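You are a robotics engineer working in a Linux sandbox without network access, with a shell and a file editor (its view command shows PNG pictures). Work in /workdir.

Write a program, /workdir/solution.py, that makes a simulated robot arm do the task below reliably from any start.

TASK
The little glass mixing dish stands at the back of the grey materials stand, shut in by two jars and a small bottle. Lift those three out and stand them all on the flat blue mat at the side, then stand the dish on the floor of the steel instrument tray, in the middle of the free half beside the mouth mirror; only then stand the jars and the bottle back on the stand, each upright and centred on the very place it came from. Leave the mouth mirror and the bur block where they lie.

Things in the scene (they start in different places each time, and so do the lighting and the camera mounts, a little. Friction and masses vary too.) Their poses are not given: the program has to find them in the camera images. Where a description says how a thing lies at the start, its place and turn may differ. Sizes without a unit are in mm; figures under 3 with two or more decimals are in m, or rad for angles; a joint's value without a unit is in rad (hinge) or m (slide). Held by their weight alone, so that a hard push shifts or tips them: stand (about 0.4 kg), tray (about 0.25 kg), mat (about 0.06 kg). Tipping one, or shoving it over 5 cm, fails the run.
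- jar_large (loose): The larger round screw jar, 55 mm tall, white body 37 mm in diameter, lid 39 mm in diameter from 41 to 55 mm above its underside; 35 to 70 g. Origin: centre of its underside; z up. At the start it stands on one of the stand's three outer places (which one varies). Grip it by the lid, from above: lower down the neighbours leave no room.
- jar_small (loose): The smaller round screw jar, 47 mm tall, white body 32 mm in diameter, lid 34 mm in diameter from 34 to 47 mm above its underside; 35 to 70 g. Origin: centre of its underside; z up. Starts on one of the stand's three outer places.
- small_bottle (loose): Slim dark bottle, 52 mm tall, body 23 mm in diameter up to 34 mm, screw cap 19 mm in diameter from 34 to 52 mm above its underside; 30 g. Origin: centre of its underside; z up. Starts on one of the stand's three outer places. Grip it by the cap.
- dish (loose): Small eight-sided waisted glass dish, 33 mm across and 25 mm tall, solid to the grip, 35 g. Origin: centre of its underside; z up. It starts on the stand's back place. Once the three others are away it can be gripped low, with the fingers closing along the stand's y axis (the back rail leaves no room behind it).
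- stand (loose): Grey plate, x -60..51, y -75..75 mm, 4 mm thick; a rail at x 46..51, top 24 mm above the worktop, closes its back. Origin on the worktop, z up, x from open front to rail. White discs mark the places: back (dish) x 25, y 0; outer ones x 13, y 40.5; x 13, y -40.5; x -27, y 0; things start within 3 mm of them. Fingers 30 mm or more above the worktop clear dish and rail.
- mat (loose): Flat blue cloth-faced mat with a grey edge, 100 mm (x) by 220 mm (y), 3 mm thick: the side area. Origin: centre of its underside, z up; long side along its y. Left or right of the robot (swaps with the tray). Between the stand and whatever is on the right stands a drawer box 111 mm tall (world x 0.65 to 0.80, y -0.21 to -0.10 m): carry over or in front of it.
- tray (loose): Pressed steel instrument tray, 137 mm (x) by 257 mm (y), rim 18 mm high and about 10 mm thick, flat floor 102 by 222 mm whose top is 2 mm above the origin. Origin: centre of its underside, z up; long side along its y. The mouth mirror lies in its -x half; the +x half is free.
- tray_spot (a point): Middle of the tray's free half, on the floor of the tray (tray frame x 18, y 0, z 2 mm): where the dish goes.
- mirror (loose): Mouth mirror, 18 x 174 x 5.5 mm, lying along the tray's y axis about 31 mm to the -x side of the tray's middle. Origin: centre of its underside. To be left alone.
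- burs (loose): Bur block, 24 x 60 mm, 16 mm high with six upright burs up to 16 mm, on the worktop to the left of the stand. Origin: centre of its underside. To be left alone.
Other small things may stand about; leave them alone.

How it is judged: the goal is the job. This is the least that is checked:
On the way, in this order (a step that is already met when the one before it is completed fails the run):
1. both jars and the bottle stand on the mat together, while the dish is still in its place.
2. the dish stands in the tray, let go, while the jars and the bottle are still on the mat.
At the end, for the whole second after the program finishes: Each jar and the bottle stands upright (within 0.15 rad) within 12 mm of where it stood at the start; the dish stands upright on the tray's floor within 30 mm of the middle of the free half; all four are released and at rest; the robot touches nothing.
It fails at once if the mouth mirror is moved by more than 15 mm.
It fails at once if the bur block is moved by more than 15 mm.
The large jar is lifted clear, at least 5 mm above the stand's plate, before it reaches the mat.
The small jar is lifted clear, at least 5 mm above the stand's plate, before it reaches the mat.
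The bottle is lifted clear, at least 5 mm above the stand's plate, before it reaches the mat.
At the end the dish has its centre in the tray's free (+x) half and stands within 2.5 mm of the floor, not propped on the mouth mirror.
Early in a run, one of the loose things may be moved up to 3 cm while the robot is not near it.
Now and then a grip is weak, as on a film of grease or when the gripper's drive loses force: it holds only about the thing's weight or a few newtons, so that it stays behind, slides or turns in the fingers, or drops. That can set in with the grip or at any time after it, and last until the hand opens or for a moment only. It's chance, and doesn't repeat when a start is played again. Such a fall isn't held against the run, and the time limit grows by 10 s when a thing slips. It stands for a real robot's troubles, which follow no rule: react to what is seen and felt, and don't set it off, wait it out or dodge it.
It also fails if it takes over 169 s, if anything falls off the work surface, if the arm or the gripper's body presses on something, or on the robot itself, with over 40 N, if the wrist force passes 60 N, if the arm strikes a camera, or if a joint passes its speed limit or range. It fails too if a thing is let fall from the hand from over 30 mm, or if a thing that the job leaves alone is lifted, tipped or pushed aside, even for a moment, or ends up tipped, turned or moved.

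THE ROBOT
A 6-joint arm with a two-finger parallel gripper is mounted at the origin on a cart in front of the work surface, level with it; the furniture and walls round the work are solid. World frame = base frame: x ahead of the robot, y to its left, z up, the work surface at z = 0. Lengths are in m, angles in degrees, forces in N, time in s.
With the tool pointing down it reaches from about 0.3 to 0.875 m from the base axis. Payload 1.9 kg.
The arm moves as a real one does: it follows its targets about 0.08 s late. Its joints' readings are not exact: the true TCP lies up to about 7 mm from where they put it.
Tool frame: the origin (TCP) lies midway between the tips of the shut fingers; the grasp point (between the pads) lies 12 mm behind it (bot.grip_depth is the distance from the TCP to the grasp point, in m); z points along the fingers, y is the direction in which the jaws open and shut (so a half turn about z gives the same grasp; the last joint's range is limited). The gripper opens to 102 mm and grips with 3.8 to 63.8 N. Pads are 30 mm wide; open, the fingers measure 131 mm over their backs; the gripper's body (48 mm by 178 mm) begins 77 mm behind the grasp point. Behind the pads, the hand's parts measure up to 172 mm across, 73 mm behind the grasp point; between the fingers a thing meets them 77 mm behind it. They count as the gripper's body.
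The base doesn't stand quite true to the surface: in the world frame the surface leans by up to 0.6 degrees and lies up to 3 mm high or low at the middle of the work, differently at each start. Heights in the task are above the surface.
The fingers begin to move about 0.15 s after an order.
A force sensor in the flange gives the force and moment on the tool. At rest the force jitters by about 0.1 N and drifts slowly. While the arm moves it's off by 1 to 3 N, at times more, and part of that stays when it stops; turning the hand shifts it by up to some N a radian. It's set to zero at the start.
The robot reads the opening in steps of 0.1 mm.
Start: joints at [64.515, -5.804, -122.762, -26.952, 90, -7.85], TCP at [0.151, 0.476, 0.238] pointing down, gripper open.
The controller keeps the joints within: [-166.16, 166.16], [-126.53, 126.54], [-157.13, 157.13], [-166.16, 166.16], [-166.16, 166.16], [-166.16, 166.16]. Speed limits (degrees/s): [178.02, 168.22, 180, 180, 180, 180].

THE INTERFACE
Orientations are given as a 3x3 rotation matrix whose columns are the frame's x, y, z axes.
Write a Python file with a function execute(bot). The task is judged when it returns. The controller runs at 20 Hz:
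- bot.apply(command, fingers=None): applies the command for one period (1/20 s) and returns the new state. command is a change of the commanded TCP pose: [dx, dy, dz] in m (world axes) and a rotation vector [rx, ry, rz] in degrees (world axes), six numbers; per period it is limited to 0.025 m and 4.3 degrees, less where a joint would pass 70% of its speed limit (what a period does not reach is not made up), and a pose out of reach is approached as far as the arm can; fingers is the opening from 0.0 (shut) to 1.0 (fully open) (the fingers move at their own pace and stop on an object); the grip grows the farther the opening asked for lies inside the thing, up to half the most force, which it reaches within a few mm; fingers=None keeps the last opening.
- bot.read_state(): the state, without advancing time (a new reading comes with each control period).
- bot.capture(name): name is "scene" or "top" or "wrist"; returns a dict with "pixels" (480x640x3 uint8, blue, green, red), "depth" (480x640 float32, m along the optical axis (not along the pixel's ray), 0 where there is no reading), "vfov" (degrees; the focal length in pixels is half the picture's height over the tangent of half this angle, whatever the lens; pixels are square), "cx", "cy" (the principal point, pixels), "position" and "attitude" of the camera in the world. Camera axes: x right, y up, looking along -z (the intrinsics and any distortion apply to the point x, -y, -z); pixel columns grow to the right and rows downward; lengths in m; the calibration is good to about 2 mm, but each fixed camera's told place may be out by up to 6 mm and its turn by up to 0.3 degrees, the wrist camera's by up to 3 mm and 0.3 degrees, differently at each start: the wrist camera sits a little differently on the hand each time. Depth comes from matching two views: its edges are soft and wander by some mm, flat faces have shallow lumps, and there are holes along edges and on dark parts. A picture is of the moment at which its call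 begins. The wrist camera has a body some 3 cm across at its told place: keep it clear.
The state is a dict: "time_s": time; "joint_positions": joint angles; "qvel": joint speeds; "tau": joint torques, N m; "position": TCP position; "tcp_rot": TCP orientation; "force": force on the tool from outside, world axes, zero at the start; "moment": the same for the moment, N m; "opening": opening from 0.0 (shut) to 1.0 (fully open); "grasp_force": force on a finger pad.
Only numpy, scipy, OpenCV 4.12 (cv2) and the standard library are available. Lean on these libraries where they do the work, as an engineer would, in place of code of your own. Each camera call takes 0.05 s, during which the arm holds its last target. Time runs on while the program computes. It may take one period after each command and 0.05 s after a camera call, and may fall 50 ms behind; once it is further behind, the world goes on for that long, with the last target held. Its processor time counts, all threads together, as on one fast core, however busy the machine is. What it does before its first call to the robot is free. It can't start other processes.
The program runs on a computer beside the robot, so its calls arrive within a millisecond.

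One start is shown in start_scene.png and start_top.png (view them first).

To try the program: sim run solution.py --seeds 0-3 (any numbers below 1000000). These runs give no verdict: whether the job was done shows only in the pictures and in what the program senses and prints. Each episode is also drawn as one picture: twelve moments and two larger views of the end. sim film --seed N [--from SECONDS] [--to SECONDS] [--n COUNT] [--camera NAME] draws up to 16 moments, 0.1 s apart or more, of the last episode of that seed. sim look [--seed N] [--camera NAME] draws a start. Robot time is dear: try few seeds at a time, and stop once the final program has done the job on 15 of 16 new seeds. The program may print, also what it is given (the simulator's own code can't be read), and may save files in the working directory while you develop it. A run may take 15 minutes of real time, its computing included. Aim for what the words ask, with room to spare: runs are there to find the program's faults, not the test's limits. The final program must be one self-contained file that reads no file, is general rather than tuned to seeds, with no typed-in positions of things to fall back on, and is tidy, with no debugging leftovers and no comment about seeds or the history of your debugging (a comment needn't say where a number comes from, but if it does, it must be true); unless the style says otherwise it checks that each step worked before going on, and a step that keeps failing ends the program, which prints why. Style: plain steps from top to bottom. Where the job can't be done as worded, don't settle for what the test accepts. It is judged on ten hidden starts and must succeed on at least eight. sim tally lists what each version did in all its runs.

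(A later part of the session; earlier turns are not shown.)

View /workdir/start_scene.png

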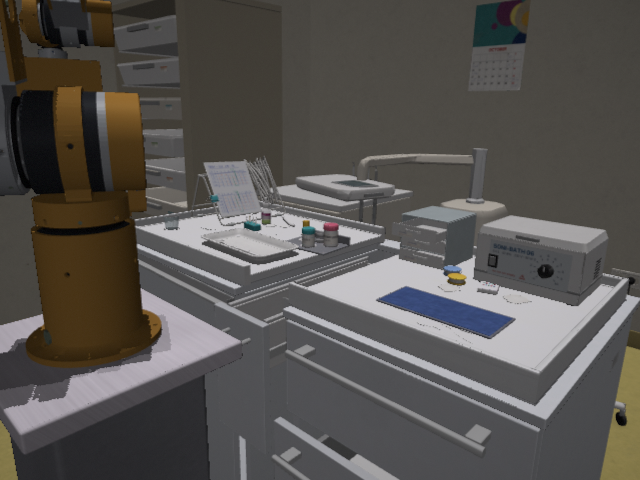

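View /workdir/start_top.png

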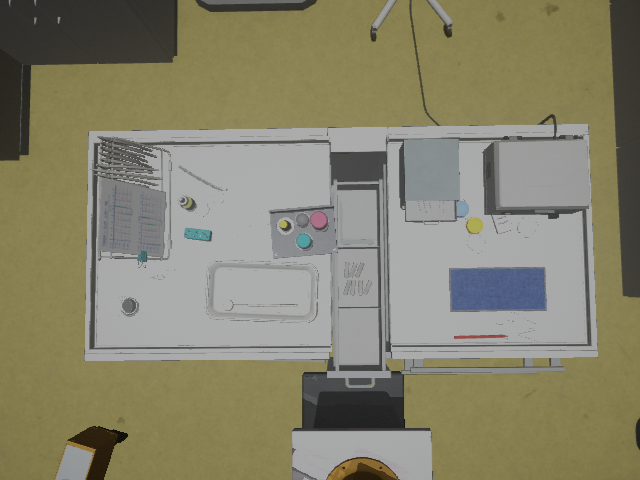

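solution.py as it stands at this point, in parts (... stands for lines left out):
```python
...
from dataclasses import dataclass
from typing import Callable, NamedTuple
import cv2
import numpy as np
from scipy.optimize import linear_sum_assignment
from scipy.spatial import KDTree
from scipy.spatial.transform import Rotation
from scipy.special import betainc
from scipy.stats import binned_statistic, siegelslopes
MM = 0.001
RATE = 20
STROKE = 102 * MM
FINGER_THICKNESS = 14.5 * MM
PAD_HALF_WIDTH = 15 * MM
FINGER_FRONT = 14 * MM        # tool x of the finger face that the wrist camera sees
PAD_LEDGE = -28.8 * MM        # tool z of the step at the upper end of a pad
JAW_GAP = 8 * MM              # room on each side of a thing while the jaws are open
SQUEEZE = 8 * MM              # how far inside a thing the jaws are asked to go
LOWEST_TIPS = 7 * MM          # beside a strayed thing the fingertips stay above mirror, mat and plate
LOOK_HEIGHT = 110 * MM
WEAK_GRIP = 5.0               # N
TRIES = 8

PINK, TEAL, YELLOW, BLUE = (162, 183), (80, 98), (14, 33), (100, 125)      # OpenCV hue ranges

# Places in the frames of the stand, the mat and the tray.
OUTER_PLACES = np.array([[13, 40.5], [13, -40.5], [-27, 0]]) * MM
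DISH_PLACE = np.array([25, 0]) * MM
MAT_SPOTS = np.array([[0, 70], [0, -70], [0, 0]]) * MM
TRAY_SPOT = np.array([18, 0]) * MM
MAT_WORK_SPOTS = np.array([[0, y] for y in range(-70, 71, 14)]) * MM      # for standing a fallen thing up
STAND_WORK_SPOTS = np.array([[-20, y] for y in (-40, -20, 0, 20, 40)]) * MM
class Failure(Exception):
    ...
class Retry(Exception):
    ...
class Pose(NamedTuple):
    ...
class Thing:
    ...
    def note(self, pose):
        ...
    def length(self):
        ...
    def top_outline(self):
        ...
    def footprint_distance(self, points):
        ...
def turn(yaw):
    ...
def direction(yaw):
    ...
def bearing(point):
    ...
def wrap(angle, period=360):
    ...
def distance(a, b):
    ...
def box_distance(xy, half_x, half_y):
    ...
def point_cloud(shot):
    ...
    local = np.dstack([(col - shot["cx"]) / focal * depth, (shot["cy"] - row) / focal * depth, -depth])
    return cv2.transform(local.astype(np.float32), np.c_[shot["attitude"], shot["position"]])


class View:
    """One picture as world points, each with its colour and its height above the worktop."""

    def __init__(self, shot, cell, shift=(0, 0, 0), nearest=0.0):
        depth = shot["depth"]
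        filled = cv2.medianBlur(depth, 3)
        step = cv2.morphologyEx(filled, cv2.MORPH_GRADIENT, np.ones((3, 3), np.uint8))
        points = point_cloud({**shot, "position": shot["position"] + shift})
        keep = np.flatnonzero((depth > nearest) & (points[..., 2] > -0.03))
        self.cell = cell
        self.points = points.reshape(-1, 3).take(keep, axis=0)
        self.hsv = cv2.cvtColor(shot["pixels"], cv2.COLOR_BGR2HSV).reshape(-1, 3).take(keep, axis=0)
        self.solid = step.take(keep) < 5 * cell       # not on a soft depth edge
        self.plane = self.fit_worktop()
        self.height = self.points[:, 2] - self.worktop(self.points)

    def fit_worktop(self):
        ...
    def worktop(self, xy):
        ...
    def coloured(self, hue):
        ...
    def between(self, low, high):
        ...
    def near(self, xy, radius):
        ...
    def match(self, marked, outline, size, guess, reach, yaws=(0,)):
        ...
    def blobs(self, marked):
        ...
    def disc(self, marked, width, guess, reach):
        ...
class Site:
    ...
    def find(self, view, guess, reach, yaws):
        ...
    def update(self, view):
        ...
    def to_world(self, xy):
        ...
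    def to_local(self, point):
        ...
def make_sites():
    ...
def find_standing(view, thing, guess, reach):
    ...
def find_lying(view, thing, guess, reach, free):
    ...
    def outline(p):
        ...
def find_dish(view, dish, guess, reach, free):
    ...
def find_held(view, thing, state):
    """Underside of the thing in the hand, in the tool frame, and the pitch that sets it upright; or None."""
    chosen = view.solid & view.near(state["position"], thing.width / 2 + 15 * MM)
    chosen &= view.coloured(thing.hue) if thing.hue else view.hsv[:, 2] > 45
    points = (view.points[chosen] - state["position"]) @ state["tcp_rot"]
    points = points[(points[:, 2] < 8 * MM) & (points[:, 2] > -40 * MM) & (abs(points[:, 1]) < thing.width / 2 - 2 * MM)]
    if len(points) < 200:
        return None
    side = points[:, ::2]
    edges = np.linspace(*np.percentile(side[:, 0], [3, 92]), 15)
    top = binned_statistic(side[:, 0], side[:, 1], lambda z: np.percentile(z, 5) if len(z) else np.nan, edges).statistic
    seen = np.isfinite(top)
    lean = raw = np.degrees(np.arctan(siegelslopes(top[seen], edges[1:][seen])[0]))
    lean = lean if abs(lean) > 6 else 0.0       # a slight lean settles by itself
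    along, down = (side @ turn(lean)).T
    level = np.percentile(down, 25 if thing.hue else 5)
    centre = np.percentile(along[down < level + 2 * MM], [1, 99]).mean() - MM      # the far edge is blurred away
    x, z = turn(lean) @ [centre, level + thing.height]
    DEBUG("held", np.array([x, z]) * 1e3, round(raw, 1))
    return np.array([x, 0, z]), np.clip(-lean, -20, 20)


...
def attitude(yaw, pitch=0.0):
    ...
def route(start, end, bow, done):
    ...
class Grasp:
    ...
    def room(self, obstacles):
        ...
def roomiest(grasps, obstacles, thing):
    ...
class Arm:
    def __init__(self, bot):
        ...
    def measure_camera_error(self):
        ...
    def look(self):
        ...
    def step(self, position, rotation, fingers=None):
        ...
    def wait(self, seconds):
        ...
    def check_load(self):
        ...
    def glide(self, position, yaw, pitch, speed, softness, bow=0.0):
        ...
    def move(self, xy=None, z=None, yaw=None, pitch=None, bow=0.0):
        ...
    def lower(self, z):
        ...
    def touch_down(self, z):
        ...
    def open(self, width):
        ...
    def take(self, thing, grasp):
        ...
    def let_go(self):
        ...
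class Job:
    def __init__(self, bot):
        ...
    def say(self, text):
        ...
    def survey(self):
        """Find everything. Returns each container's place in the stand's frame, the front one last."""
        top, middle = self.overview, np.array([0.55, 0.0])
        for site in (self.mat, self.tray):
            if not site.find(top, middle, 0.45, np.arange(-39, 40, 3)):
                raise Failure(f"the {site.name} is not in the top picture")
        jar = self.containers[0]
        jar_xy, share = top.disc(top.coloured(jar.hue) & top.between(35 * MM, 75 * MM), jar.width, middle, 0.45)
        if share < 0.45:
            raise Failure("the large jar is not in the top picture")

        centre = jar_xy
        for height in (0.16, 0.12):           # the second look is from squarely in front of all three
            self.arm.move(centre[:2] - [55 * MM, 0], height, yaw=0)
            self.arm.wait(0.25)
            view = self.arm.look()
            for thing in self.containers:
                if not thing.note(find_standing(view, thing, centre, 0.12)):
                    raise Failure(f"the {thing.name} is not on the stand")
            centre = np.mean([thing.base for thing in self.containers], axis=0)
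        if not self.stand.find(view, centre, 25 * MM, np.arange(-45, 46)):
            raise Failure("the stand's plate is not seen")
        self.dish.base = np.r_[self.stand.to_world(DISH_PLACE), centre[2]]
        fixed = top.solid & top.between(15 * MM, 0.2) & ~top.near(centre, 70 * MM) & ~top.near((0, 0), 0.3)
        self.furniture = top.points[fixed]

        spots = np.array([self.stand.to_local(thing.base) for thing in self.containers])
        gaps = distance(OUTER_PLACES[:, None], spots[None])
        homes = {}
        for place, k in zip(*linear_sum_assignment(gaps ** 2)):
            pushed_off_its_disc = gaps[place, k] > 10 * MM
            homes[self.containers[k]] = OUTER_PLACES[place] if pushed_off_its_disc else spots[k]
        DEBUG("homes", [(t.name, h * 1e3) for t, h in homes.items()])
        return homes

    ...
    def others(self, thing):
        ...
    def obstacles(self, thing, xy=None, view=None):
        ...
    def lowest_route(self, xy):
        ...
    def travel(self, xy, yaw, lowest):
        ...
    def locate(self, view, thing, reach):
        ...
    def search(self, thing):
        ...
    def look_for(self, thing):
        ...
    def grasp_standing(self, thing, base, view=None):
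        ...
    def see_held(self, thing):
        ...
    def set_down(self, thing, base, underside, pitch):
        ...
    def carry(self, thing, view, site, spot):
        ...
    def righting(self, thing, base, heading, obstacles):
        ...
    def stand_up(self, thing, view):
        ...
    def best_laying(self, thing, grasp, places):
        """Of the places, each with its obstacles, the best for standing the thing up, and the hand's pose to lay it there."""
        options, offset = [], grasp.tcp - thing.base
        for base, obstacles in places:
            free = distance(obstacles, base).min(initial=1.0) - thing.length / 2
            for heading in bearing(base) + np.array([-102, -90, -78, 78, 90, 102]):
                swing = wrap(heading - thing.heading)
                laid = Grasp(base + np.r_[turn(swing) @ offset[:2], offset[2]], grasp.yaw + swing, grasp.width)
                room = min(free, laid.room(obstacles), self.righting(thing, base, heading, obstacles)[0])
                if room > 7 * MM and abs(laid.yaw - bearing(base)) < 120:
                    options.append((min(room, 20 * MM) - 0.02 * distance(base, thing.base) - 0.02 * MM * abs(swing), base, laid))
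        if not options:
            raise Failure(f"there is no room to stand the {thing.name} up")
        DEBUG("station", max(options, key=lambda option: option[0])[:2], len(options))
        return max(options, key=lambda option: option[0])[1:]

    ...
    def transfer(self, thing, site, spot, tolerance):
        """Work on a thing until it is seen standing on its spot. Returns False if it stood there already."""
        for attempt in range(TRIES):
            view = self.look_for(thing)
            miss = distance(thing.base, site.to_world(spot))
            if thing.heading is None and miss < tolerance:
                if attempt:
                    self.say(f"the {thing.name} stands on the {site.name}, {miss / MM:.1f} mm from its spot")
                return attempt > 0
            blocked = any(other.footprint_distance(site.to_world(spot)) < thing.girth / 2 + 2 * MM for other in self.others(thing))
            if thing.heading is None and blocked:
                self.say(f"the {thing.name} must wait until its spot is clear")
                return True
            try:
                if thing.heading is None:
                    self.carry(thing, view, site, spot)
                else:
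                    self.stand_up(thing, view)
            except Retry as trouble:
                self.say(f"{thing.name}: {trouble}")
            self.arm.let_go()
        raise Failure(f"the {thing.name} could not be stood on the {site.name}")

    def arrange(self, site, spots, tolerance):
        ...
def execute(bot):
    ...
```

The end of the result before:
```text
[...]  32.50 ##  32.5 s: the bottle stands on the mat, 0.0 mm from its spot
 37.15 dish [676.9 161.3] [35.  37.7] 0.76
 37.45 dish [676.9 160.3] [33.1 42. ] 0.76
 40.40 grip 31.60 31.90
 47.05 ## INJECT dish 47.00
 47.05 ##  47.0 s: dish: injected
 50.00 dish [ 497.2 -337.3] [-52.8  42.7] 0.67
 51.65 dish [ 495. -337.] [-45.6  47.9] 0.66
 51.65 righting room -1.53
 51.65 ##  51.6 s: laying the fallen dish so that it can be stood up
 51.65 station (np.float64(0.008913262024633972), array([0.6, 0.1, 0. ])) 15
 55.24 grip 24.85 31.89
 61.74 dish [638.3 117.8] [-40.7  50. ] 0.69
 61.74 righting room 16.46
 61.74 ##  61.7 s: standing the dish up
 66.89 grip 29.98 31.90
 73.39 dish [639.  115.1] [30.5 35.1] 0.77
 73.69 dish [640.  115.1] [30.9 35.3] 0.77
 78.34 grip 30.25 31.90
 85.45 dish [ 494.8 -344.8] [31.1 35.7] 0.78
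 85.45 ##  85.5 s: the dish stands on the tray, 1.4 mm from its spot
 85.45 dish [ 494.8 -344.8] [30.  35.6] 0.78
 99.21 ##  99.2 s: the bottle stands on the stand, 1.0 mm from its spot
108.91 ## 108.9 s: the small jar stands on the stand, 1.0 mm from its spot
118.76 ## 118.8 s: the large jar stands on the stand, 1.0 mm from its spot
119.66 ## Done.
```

```bash
cd /workdir; sed -i 's/gaps\[place, k\] > 10 \* MM/gaps[place, k] > 12 * MM/' solution.py; cp solution.py src.py; python3 - <<'E'
import re
s=open('src.py').read()
s=''.join(l for l in s.splitlines(True) if not l.strip().startswith('DEBUG('))
s=s.replace("lean = raw = ","lean = ")
open('solution.py','w').write(s)
E
grep -n DEBUG solution.py; awk 'length>125{print FILENAME":"NR": "length}' solution.py; sed -n '/^def find_held/,/def survey/p' solution.py; python3 -m pyflakes solution.py; wc solution.py
```

```text
solution.py:366: 129
solution.py:740: 126
solution.py:749: 129
solution.py:765: 131
def find_held(view, thing, state):
    """Underside of the thing in the hand, in the tool frame, and the pitch that sets it upright; or None."""
    chosen = view.solid & view.near(state["position"], thing.width / 2 + 15 * MM)
    chosen &= view.coloured(thing.hue) if thing.hue else view.hsv[:, 2] > 45
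    points = (view.points[chosen] - state["position"]) @ state["tcp_rot"]
    points = points[(points[:, 2] < 8 * MM) & (points[:, 2] > -40 * MM) & (abs(points[:, 1]) < thing.width / 2 - 2 * MM)]
    if len(points) < 200:
        return None
    side = points[:, ::2]
    edges = np.linspace(*np.percentile(side[:, 0], [3, 92]), 15)
    top = binned_statistic(side[:, 0], side[:, 1], lambda z: np.percentile(z, 5) if len(z) else np.nan, edges).statistic
    seen = np.isfinite(top)
    lean = np.degrees(np.arctan(siegelslopes(top[seen], edges[1:][seen])[0]))
    lean = lean if abs(lean) > 6 else 0.0       # a slight lean settles by itself
    along, down = (side @ turn(lean)).T
    level = np.percentile(down, 25 if thing.hue else 5)
    centre = np.percentile(along[down < level + 2 * MM], [1, 99]).mean() - MM      # the far edge is blurred away
    x, z = turn(lean) @ [centre, level + thing.height]
    return np.array([x, 0, z]), np.clip(-lean, -20, 20)


# ---------------------------------------------------------------- moving

def attitude(yaw, pitch=0.0):
    """Tool pointing down with its x axis at yaw, then leant by pitch about the jaws' axis."""
    return Rotation.from_euler("ZYX", [yaw, pitch, 180], degrees=True)


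def route(start, end, bow, done):
    """The point a share of the way from start to end, on a line whose middle bows towards the robot."""
    point = start + (end - start) * done
    point[0] -= bow * np.sin(np.pi * done)
    return point


@dataclass
class Grasp:
    tcp: np.ndarray
    yaw: float
    width: float
    pitch: float = 0.0
    gap: float = JAW_GAP      # on each side of the thing while the jaws are open

    def room(self, obstacles):
        """Clearance between the open hand and the obstacle points."""
        local = (obstacles - self.tcp) @ attitude(self.yaw, self.pitch).as_matrix()
        beyond_tips = local[:, 2]
        fingers = box_distance(local, PAD_HALF_WIDTH, self.width / 2 + self.gap + FINGER_THICKNESS)
        # Heights are known well, so a small gap under upright fingertips counts for more than one beside them.
        parts = [np.maximum(fingers, beyond_tips * (1 if self.pitch else 3)),
                 np.maximum(box_distance(local, 26 * MM, 90 * MM), beyond_tips + 83 * MM),                     # body
                 np.maximum(box_distance(local - [25 * MM, 0, 0], 80 * MM, 55 * MM), beyond_tips + 150 * MM)]  # wrist and camera
        return np.min(parts, initial=1.0)


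def roomiest(grasps, obstacles, thing):
    """The grasp with most room; among those with plenty, one across the thing, wide open and little turned."""
    rooms = np.array([grasp.room(obstacles) for grasp in grasps])
    merits = [min(room, 14 * MM) + 1.5 * min(grasp.gap, room + 4 * MM) - 0.4 * grasp.width - 0.05 * MM * abs(grasp.yaw)
              for grasp, room in zip(grasps, rooms)]
    best = np.argmax(merits)
    if rooms[best] < -MM:
        raise Failure(f"there is no room for the fingers round the {thing.name}")
    return grasps[best]


class Arm:
    def __init__(self, bot):
        self.bot = bot
        self.state = bot.read_state()
        self.position = self.state["position"].copy()
        self.rotation = Rotation.from_matrix(self.state["tcp_rot"])
        self.yaw, self.pitch = self.rotation.as_euler("ZYX", degrees=True)[0], 0.0
        self.load, self.empty_opening, self.jaws = None, 0.0, STROKE
        self.camera_error = self.measure_camera_error()

    def measure_camera_error(self):
        """How far the wrist camera misplaces the open fingers, in the tool frame."""
        shot = self.bot.capture("wrist")
        points = point_cloud(shot)[(shot["depth"] > 0) & (shot["depth"] < 0.25)]
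        x, y, z = ((points - self.state["position"]) @ self.state["tcp_rot"]).T / MM
        pads = (z > -20) & (z < -6) & (abs(x) < 8) & (abs(abs(y) - 51) < 6)
        left, right = np.median(y[pads & (y < 0)]), np.median(y[pads & (y > 0)])
        behind_pad = abs(y - (left + right) / 2) - (right - left) / 2
        front = (z > -60) & (z < -15) & (x > 8) & (x < 22) & (behind_pad > 7) & (behind_pad < 15)
        ledge = (z > -35) & (z < -20) & (abs(x) < 8) & (behind_pad > 0.8) & (behind_pad < 2)
        seen = np.array([np.median(x[front]), (left + right) / 2, np.median(z[ledge])]) * MM
        error = seen - [FINGER_FRONT, 0, PAD_LEDGE]
        if not np.all(abs(error) < 6 * MM):
            raise Failure("the wrist camera does not see the fingers where they should be")
        return error

    def look(self):
        self.state = self.bot.read_state()
        if abs(self.state["qvel"]).max() < 0.5 and np.linalg.norm(self.state["position"] - self.position) > 3 * MM:
            # The controller cut a move short: go on from where the arm really is.
            self.position, self.rotation = self.state["position"].copy(), Rotation.from_matrix(self.state["tcp_rot"])
        return View(self.bot.capture("wrist"), MM, -self.state["tcp_rot"] @ self.camera_error, nearest=0.13)

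    def step(self, position, rotation, fingers=None):
        change = np.r_[position - self.position, (rotation * self.rotation.inv()).as_rotvec(degrees=True)]
        self.state = self.bot.apply(change, fingers)
        self.position, self.rotation = position, rotation
        if np.linalg.norm(self.state["position"] - position) > 70 * MM:
            raise Failure("the arm does not follow its commands")
        if self.load and self.state["opening"] * STROKE > self.empty_opening:
            self.load.base = np.r_[self.state["position"][:2], self.load.base[2]]

    def wait(self, seconds):
        for _ in range(round(seconds * RATE)):
            self.step(self.position, self.rotation)

    def check_load(self):
        if self.load and self.state["opening"] * STROKE <= self.empty_opening:
            raise Retry("it slipped out of the fingers")

    def glide(self, position, yaw, pitch, speed, softness, bow=0.0):
        """Step smoothly along a route; the greater the softness, the gentler the arrival."""
        start = np.r_[self.position, self.yaw, self.pitch]
        change = np.r_[position, yaw, pitch] - start
        length, angle = np.linalg.norm(change[:3]), np.linalg.norm(change[3:])
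        last_joint = abs(change[3] - bearing(position) + bearing(start)) + 1.4 * abs(change[4])
        seconds = max(1.9 * length / speed, np.sqrt(length / 0.14), angle / 42, np.sqrt(angle / 70), last_joint / 56, 0.2)
        for t in np.linspace(0, 1, int(seconds * softness * RATE) + 2)[1:]:
            done = betainc(3, 3 * softness, t)
            self.yaw, self.pitch = start[3:] + change[3:] * done
            self.step(route(start[:3], position, bow, done), attitude(self.yaw, self.pitch))
            yield

    def move(self, xy=None, z=None, yaw=None, pitch=None, bow=0.0):
        """Go to a pose; what is not given stays as it is."""
        position = np.r_[self.position[:2] if xy is None else xy, self.position[2] if z is None else z]
        yaw, pitch = self.yaw if yaw is None else yaw, self.pitch if pitch is None else pitch
        for _ in self.glide(position, yaw, pitch, speed=0.35, softness=1, bow=bow):
            pass
        self.check_load()

    def lower(self, z):
        """Go straight down to z. Returns False if something was met on the way."""
        rest_force = self.state["force"][2]
        for _ in self.glide(np.r_[self.position[:2], z], self.yaw, self.pitch, speed=0.14, softness=1.4):
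            self.check_load()
            if self.state["force"][2] - rest_force > 5:
                self.step(self.state["position"].copy(), self.rotation)
                return False
        return True

    def touch_down(self, z):
        """Lower the load, creeping over the last millimetres round z, until it is felt to land."""
        if not self.lower(z + 2.5 * MM):
            self.move(z=self.position[2] + 3 * MM)
            self.wait(0.2)
            if not self.lower(z + 2.5 * MM):      # felt twice: it has landed early
                return
        self.wait(0.15)
        rest_force = self.state["force"][2]
        while self.position[2] > z - 3 * MM:
            self.step(self.position - [0, 0, 0.4 * MM], self.rotation)
            if self.state["force"][2] - rest_force > 2:
                self.step(self.position + [0, 0, 0.6 * MM], self.rotation)
                break

    def open(self, width):
        self.load = None
        self.step(self.position, self.rotation, min(width / STROKE, 1.0))

    def take(self, thing, grasp):
        """Come down round a thing and grip it."""
        self.jaws = grasp.width + 2 * grasp.gap
        self.open(self.jaws)
        self.move(grasp.tcp[:2], yaw=grasp.yaw, pitch=grasp.pitch)
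        if not self.lower(grasp.tcp[2]):
            raise Retry("the fingers met something on the way down")
        self.step(self.position, self.rotation, (grasp.width - SQUEEZE) / STROKE)
        self.wait(0.45)
        opening = self.state["opening"] * STROKE
        if abs(opening - grasp.width) > 5 * MM or self.state["grasp_force"] < WEAK_GRIP:
            raise Retry(f"poor grip, {self.state['grasp_force']:.1f} N at {opening / MM:.0f} mm")
        self.load, self.empty_opening = thing, grasp.width - SQUEEZE + 2 * MM

    def let_go(self):
        """Open the jaws and withdraw to where the camera can see the result."""
        self.open(self.jaws)
        self.wait(0.35)
        self.move(z=max(LOOK_HEIGHT, self.position[2]))
        self.open(STROKE)
        self.move(pitch=0)
        self.wait(0.1)


# ---------------------------------------------------------------- the job

class Job:
    def __init__(self, bot):
        self.arm = Arm(bot)
        shot = bot.capture("top")
        self.overview = View({**shot, "depth": cv2.medianBlur(shot["depth"], 3)}, 3 * MM)
        self.stand, self.mat, self.tray = make_sites()
        self.containers = [Thing("large jar", 55 * MM, 39 * MM, 38 * MM, 32 * MM, PINK),
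                           Thing("small jar", 47 * MM, 34 * MM, 33 * MM, 31 * MM, TEAL),
                           Thing("bottle", 52 * MM, 19 * MM, 23 * MM, 36.5 * MM, YELLOW)]
        self.dish = Thing("dish", 25 * MM, 32 * MM, 31 * MM, 4 * MM)
        self.furniture = None

    def say(self, text):
        print(f"{self.arm.state['time_s']:5.1f} s: {text}")

    def survey(self):
  804  5041 40353 solution.py
```

```bash
cd /workdir; python3 - <<'E'
s=open('src.py').read()
def rep(a,b):
    global s
    assert a in s,a
    s=s.replace(a,b)
rep("""        if self.load and self.state["opening"] * STROKE > self.empty_opening:
""","""        if self.load and not self.jaws_empty():       # so that a dropped thing is looked for where it fell
""")
rep("""    def check_load(self):
        if self.load and self.state["opening"] * STROKE <= self.empty_opening:""","""    def jaws_empty(self):
        return self.state["opening"] * STROKE < self.empty_opening and self.state["grasp_force"] < 0.5

    def check_load(self):
        if self.load and self.jaws_empty():""")
rep("""        parts = [np.maximum(fingers, beyond_tips * (1 if self.pitch else 3)),
                 np.maximum(box_distance(local, 26 * MM, 90 * MM), beyond_tips + 83 * MM),                     # body
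                 np.maximum(box_distance(local - [25 * MM, 0, 0], 80 * MM, 55 * MM), beyond_tips + 150 * MM)]  # wrist and camera
        return np.min(parts, initial=1.0)""","""        fingers = np.maximum(fingers, beyond_tips * (1 if self.pitch else 3))
        body = np.maximum(box_distance(local, 26 * MM, 90 * MM), beyond_tips + 83 * MM)
        wrist_and_camera = np.maximum(box_distance(local - [25 * MM, 0, 0], 80 * MM, 55 * MM), beyond_tips + 150 * MM)
        return np.min([fingers, body, wrist_and_camera], initial=1.0)""")
rep('"""Of the places, each with its obstacles, the best for standing the thing up, and the hand\'s pose to lay it there."""','"""The place (each comes with its obstacles) best for standing the thing up, and the pose to lay it there."""')
rep("""                    options.append((min(room, 20 * MM) - 0.02 * distance(base, thing.base) - 0.02 * MM * abs(swing), base, laid))""","""                    effort = 0.02 * distance(base, thing.base) + 0.02 * MM * abs(swing)
                    options.append((min(room, 20 * MM) - effort, base, laid))""")
rep("""            blocked = any(other.footprint_distance(site.to_world(spot)) < thing.girth / 2 + 2 * MM for other in self.others(thing))
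            if thing.heading is None and blocked:""","""            nearest = min(other.footprint_distance(site.to_world(spot)) for other in self.others(thing))
            if thing.heading is None and nearest < thing.girth / 2 + 2 * MM:""")
rep('''class Arm:
''','''class Arm:
    """Moves the hand, keeping account of the commanded pose and of what the hand holds."""

''')
rep('''class Job:
''','''class Job:
    """What is known of the scene, and the checked steps that the job is made of."""

''')
rep("RATE = 20\n","RATE = 20                     # control periods a second\n")
rep("WEAK_GRIP = 5.0               # N\nTRIES = 8","WEAK_GRIP = 5.0               # N on a pad\nTRIES = 8                     # at bringing one thing to one spot")
rep('''    def __init__(self, shot, cell, shift=(0, 0, 0), nearest=0.0):
''','''    def __init__(self, shot, cell, shift=(0, 0, 0), nearest=0.0):
        """cell is the grain of the picture on the worktop; shift corrects the camera's told place."""
''')
rep("""        seconds = max(1.9 * length""","""        # Long enough for the limits on speed and acceleration, of the tool and of the last joint.
        seconds = max(1.9 * length""")
open('src.py','w').write(s)
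s=''.join(l for l in s.splitlines(True) if not l.strip().startswith('DEBUG('))
s=s.replace("lean = raw = ","lean = ")
open('solution.py','w').write(s)
E
python3 -m pyflakes solution.py; sim run solution.py --seeds 100-107 | tee final1.txt | grep -v drawn
```

```text
seed 100: ran (99.99 s, 0.99 s of it while the program computed)
  peaks (forces smoothed over 0.04 s; joint_speed as a share of its limit): {'wrist_N': 5.78, 'joint_speed': 0.4}
  printed:
     15.3 s: the bottle stands on the mat, 1.4 mm from its spot
     28.2 s: the small jar stands on the mat, 1.2 mm from its spot
     41.3 s: the large jar stands on the mat, 0.0 mm from its spot
     55.9 s: the dish stands on the tray, 1.0 mm from its spot
     71.9 s: the large jar stands on the stand, 1.0 mm from its spot
     85.3 s: the small jar stands on the stand, 1.4 mm from its spot
     97.5 s: the bottle stands on the stand, 0.0 mm from its spot
    Done.
seed 101: ran (89.6 s, 0.65 s of it while the program computed)
  peaks (forces smoothed over 0.04 s; joint_speed as a share of its limit): {'wrist_N': 6.64, 'joint_speed': 0.41}
  printed:
     14.1 s: the small jar stands on the mat, 1.5 mm from its spot
     25.1 s: the bottle stands on the mat, 1.0 mm from its spot
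     34.6 s: the large jar stands on the mat, 1.0 mm from its spot
     50.4 s: the dish stands on the tray, 1.4 mm from its spot
     65.6 s: the large jar stands on the stand, 0.0 mm from its spot
     75.8 s: the bottle stands on the stand, 0.0 mm from its spot
     87.1 s: the small jar stands on the stand, 0.0 mm from its spot
    Done.
seed 102: ran (84.9 s, 0.65 s of it while the program computed)
  peaks (forces smoothed over 0.04 s; joint_speed as a share of its limit): {'wrist_N': 5.68, 'joint_speed': 0.29}
  printed:
     13.8 s: the large jar stands on the mat, 1.0 mm from its spot
     23.8 s: the small jar stands on the mat, 0.0 mm from its spot
     32.7 s: the bottle stands on the mat, 1.0 mm from its spot
     48.3 s: the dish stands on the tray, 1.0 mm from its spot
     62.3 s: the bottle stands on the stand, 1.4 mm from its spot
     72.1 s: the small jar stands on the stand, 0.0 mm from its spot
     82.4 s: the large jar stands on the stand, 0.0 mm from its spot
    Done.
seed 103: ran (98.86 s, 0.56 s of it while the program computed)
  peaks (forces smoothed over 0.04 s; joint_speed as a share of its limit): {'wrist_N': 4.99, 'joint_speed': 0.43}
  printed:
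     14.7 s: the bottle stands on the mat, 1.4 mm from its spot
     27.3 s: the small jar stands on the mat, 1.2 mm from its spot
     40.1 s: the large jar stands on the mat, 1.0 mm from its spot
     55.9 s: the dish stands on the tray, 1.0 mm from its spot
     71.5 s: the large jar stands on the stand, 1.0 mm from its spot
     84.2 s: the small jar stands on the stand, 1.0 mm from its spot
     96.4 s: the bottle stands on the stand, 1.0 mm from its spot
    Done.
seed 104: ran (103.04 s, 0.74 s of it while the program computed)
  peaks (forces smoothed over 0.04 s; joint_speed as a share of its limit): {'wrist_N': 4.75, 'joint_speed': 0.42}
  printed:
     15.2 s: the large jar stands on the mat, 2.2 mm from its spot
     28.4 s: the bottle stands on the mat, 1.2 mm from its spot
     41.9 s: the small jar stands on the mat, 1.4 mm from its spot
     57.7 s: the dish stands on the tray, 1.4 mm from its spot
     74.3 s: the small jar stands on the stand, 0.0 mm from its spot
     88.0 s: the bottle stands on the stand, 1.0 mm from its spot
    100.5 s: the large jar stands on the stand, 1.0 mm from its spot
    Done.
seed 105: ran (82.97 s, 0.52 s of it while the program computed)
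  peaks (forces smoothed over 0.04 s; joint_speed as a share of its limit): {'wrist_N': 5.27, 'joint_speed': 0.31}
  printed:
     13.8 s: the small jar stands on the mat, 1.0 mm from its spot
     23.6 s: the large jar stands on the mat, 1.0 mm from its spot
     32.3 s: the bottle stands on the mat, 1.4 mm from its spot
     47.4 s: the dish stands on the tray, 1.0 mm from its spot
     60.8 s: the bottle stands on the stand, 0.0 mm from its spot
     70.4 s: the large jar stands on the stand, 1.0 mm from its spot
     80.5 s: the small jar stands on the stand, 1.0 mm from its spot
    Done.
seed 106: ran (97.51 s, 0.66 s of it while the program computed)
  peaks (forces smoothed over 0.04 s; joint_speed as a share of its limit): {'wrist_N': 4.85, 'joint_speed': 0.26}
  printed:
     15.7 s: the small jar stands on the mat, 1.2 mm from its spot
     27.8 s: the large jar stands on the mat, 1.0 mm from its spot
     40.2 s: the bottle stands on the mat, 1.0 mm from its spot
     55.1 s: the dish stands on the tray, 1.0 mm from its spot
     70.1 s: the bottle stands on the stand, 0.0 mm from its spot
     83.0 s: the large jar stands on the stand, 1.0 mm from its spot
     95.1 s: the small jar stands on the stand, 1.4 mm from its spot
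    Done.
seed 107: ran (84.78 s, 0.73 s of it while the program computed)
  peaks (forces smoothed over 0.04 s; joint_speed as a share of its limit): {'wrist_N': 5.57, 'joint_speed': 0.43}
  printed:
     14.1 s: the small jar stands on the mat, 2.0 mm from its spot
     24.4 s: the bottle stands on the mat, 0.0 mm from its spot
     33.6 s: the large jar stands on the mat, 1.0 mm from its spot
     47.9 s: the dish stands on the tray, 0.3 mm from its spot
     61.9 s: the large jar stands on the stand, 1.4 mm from its spot
     71.8 s: the bottle stands on the stand, 1.0 mm from its spot
     82.1 s: the small jar stands on the stand, 1.0 mm from its spot
    Done.
8 run
```

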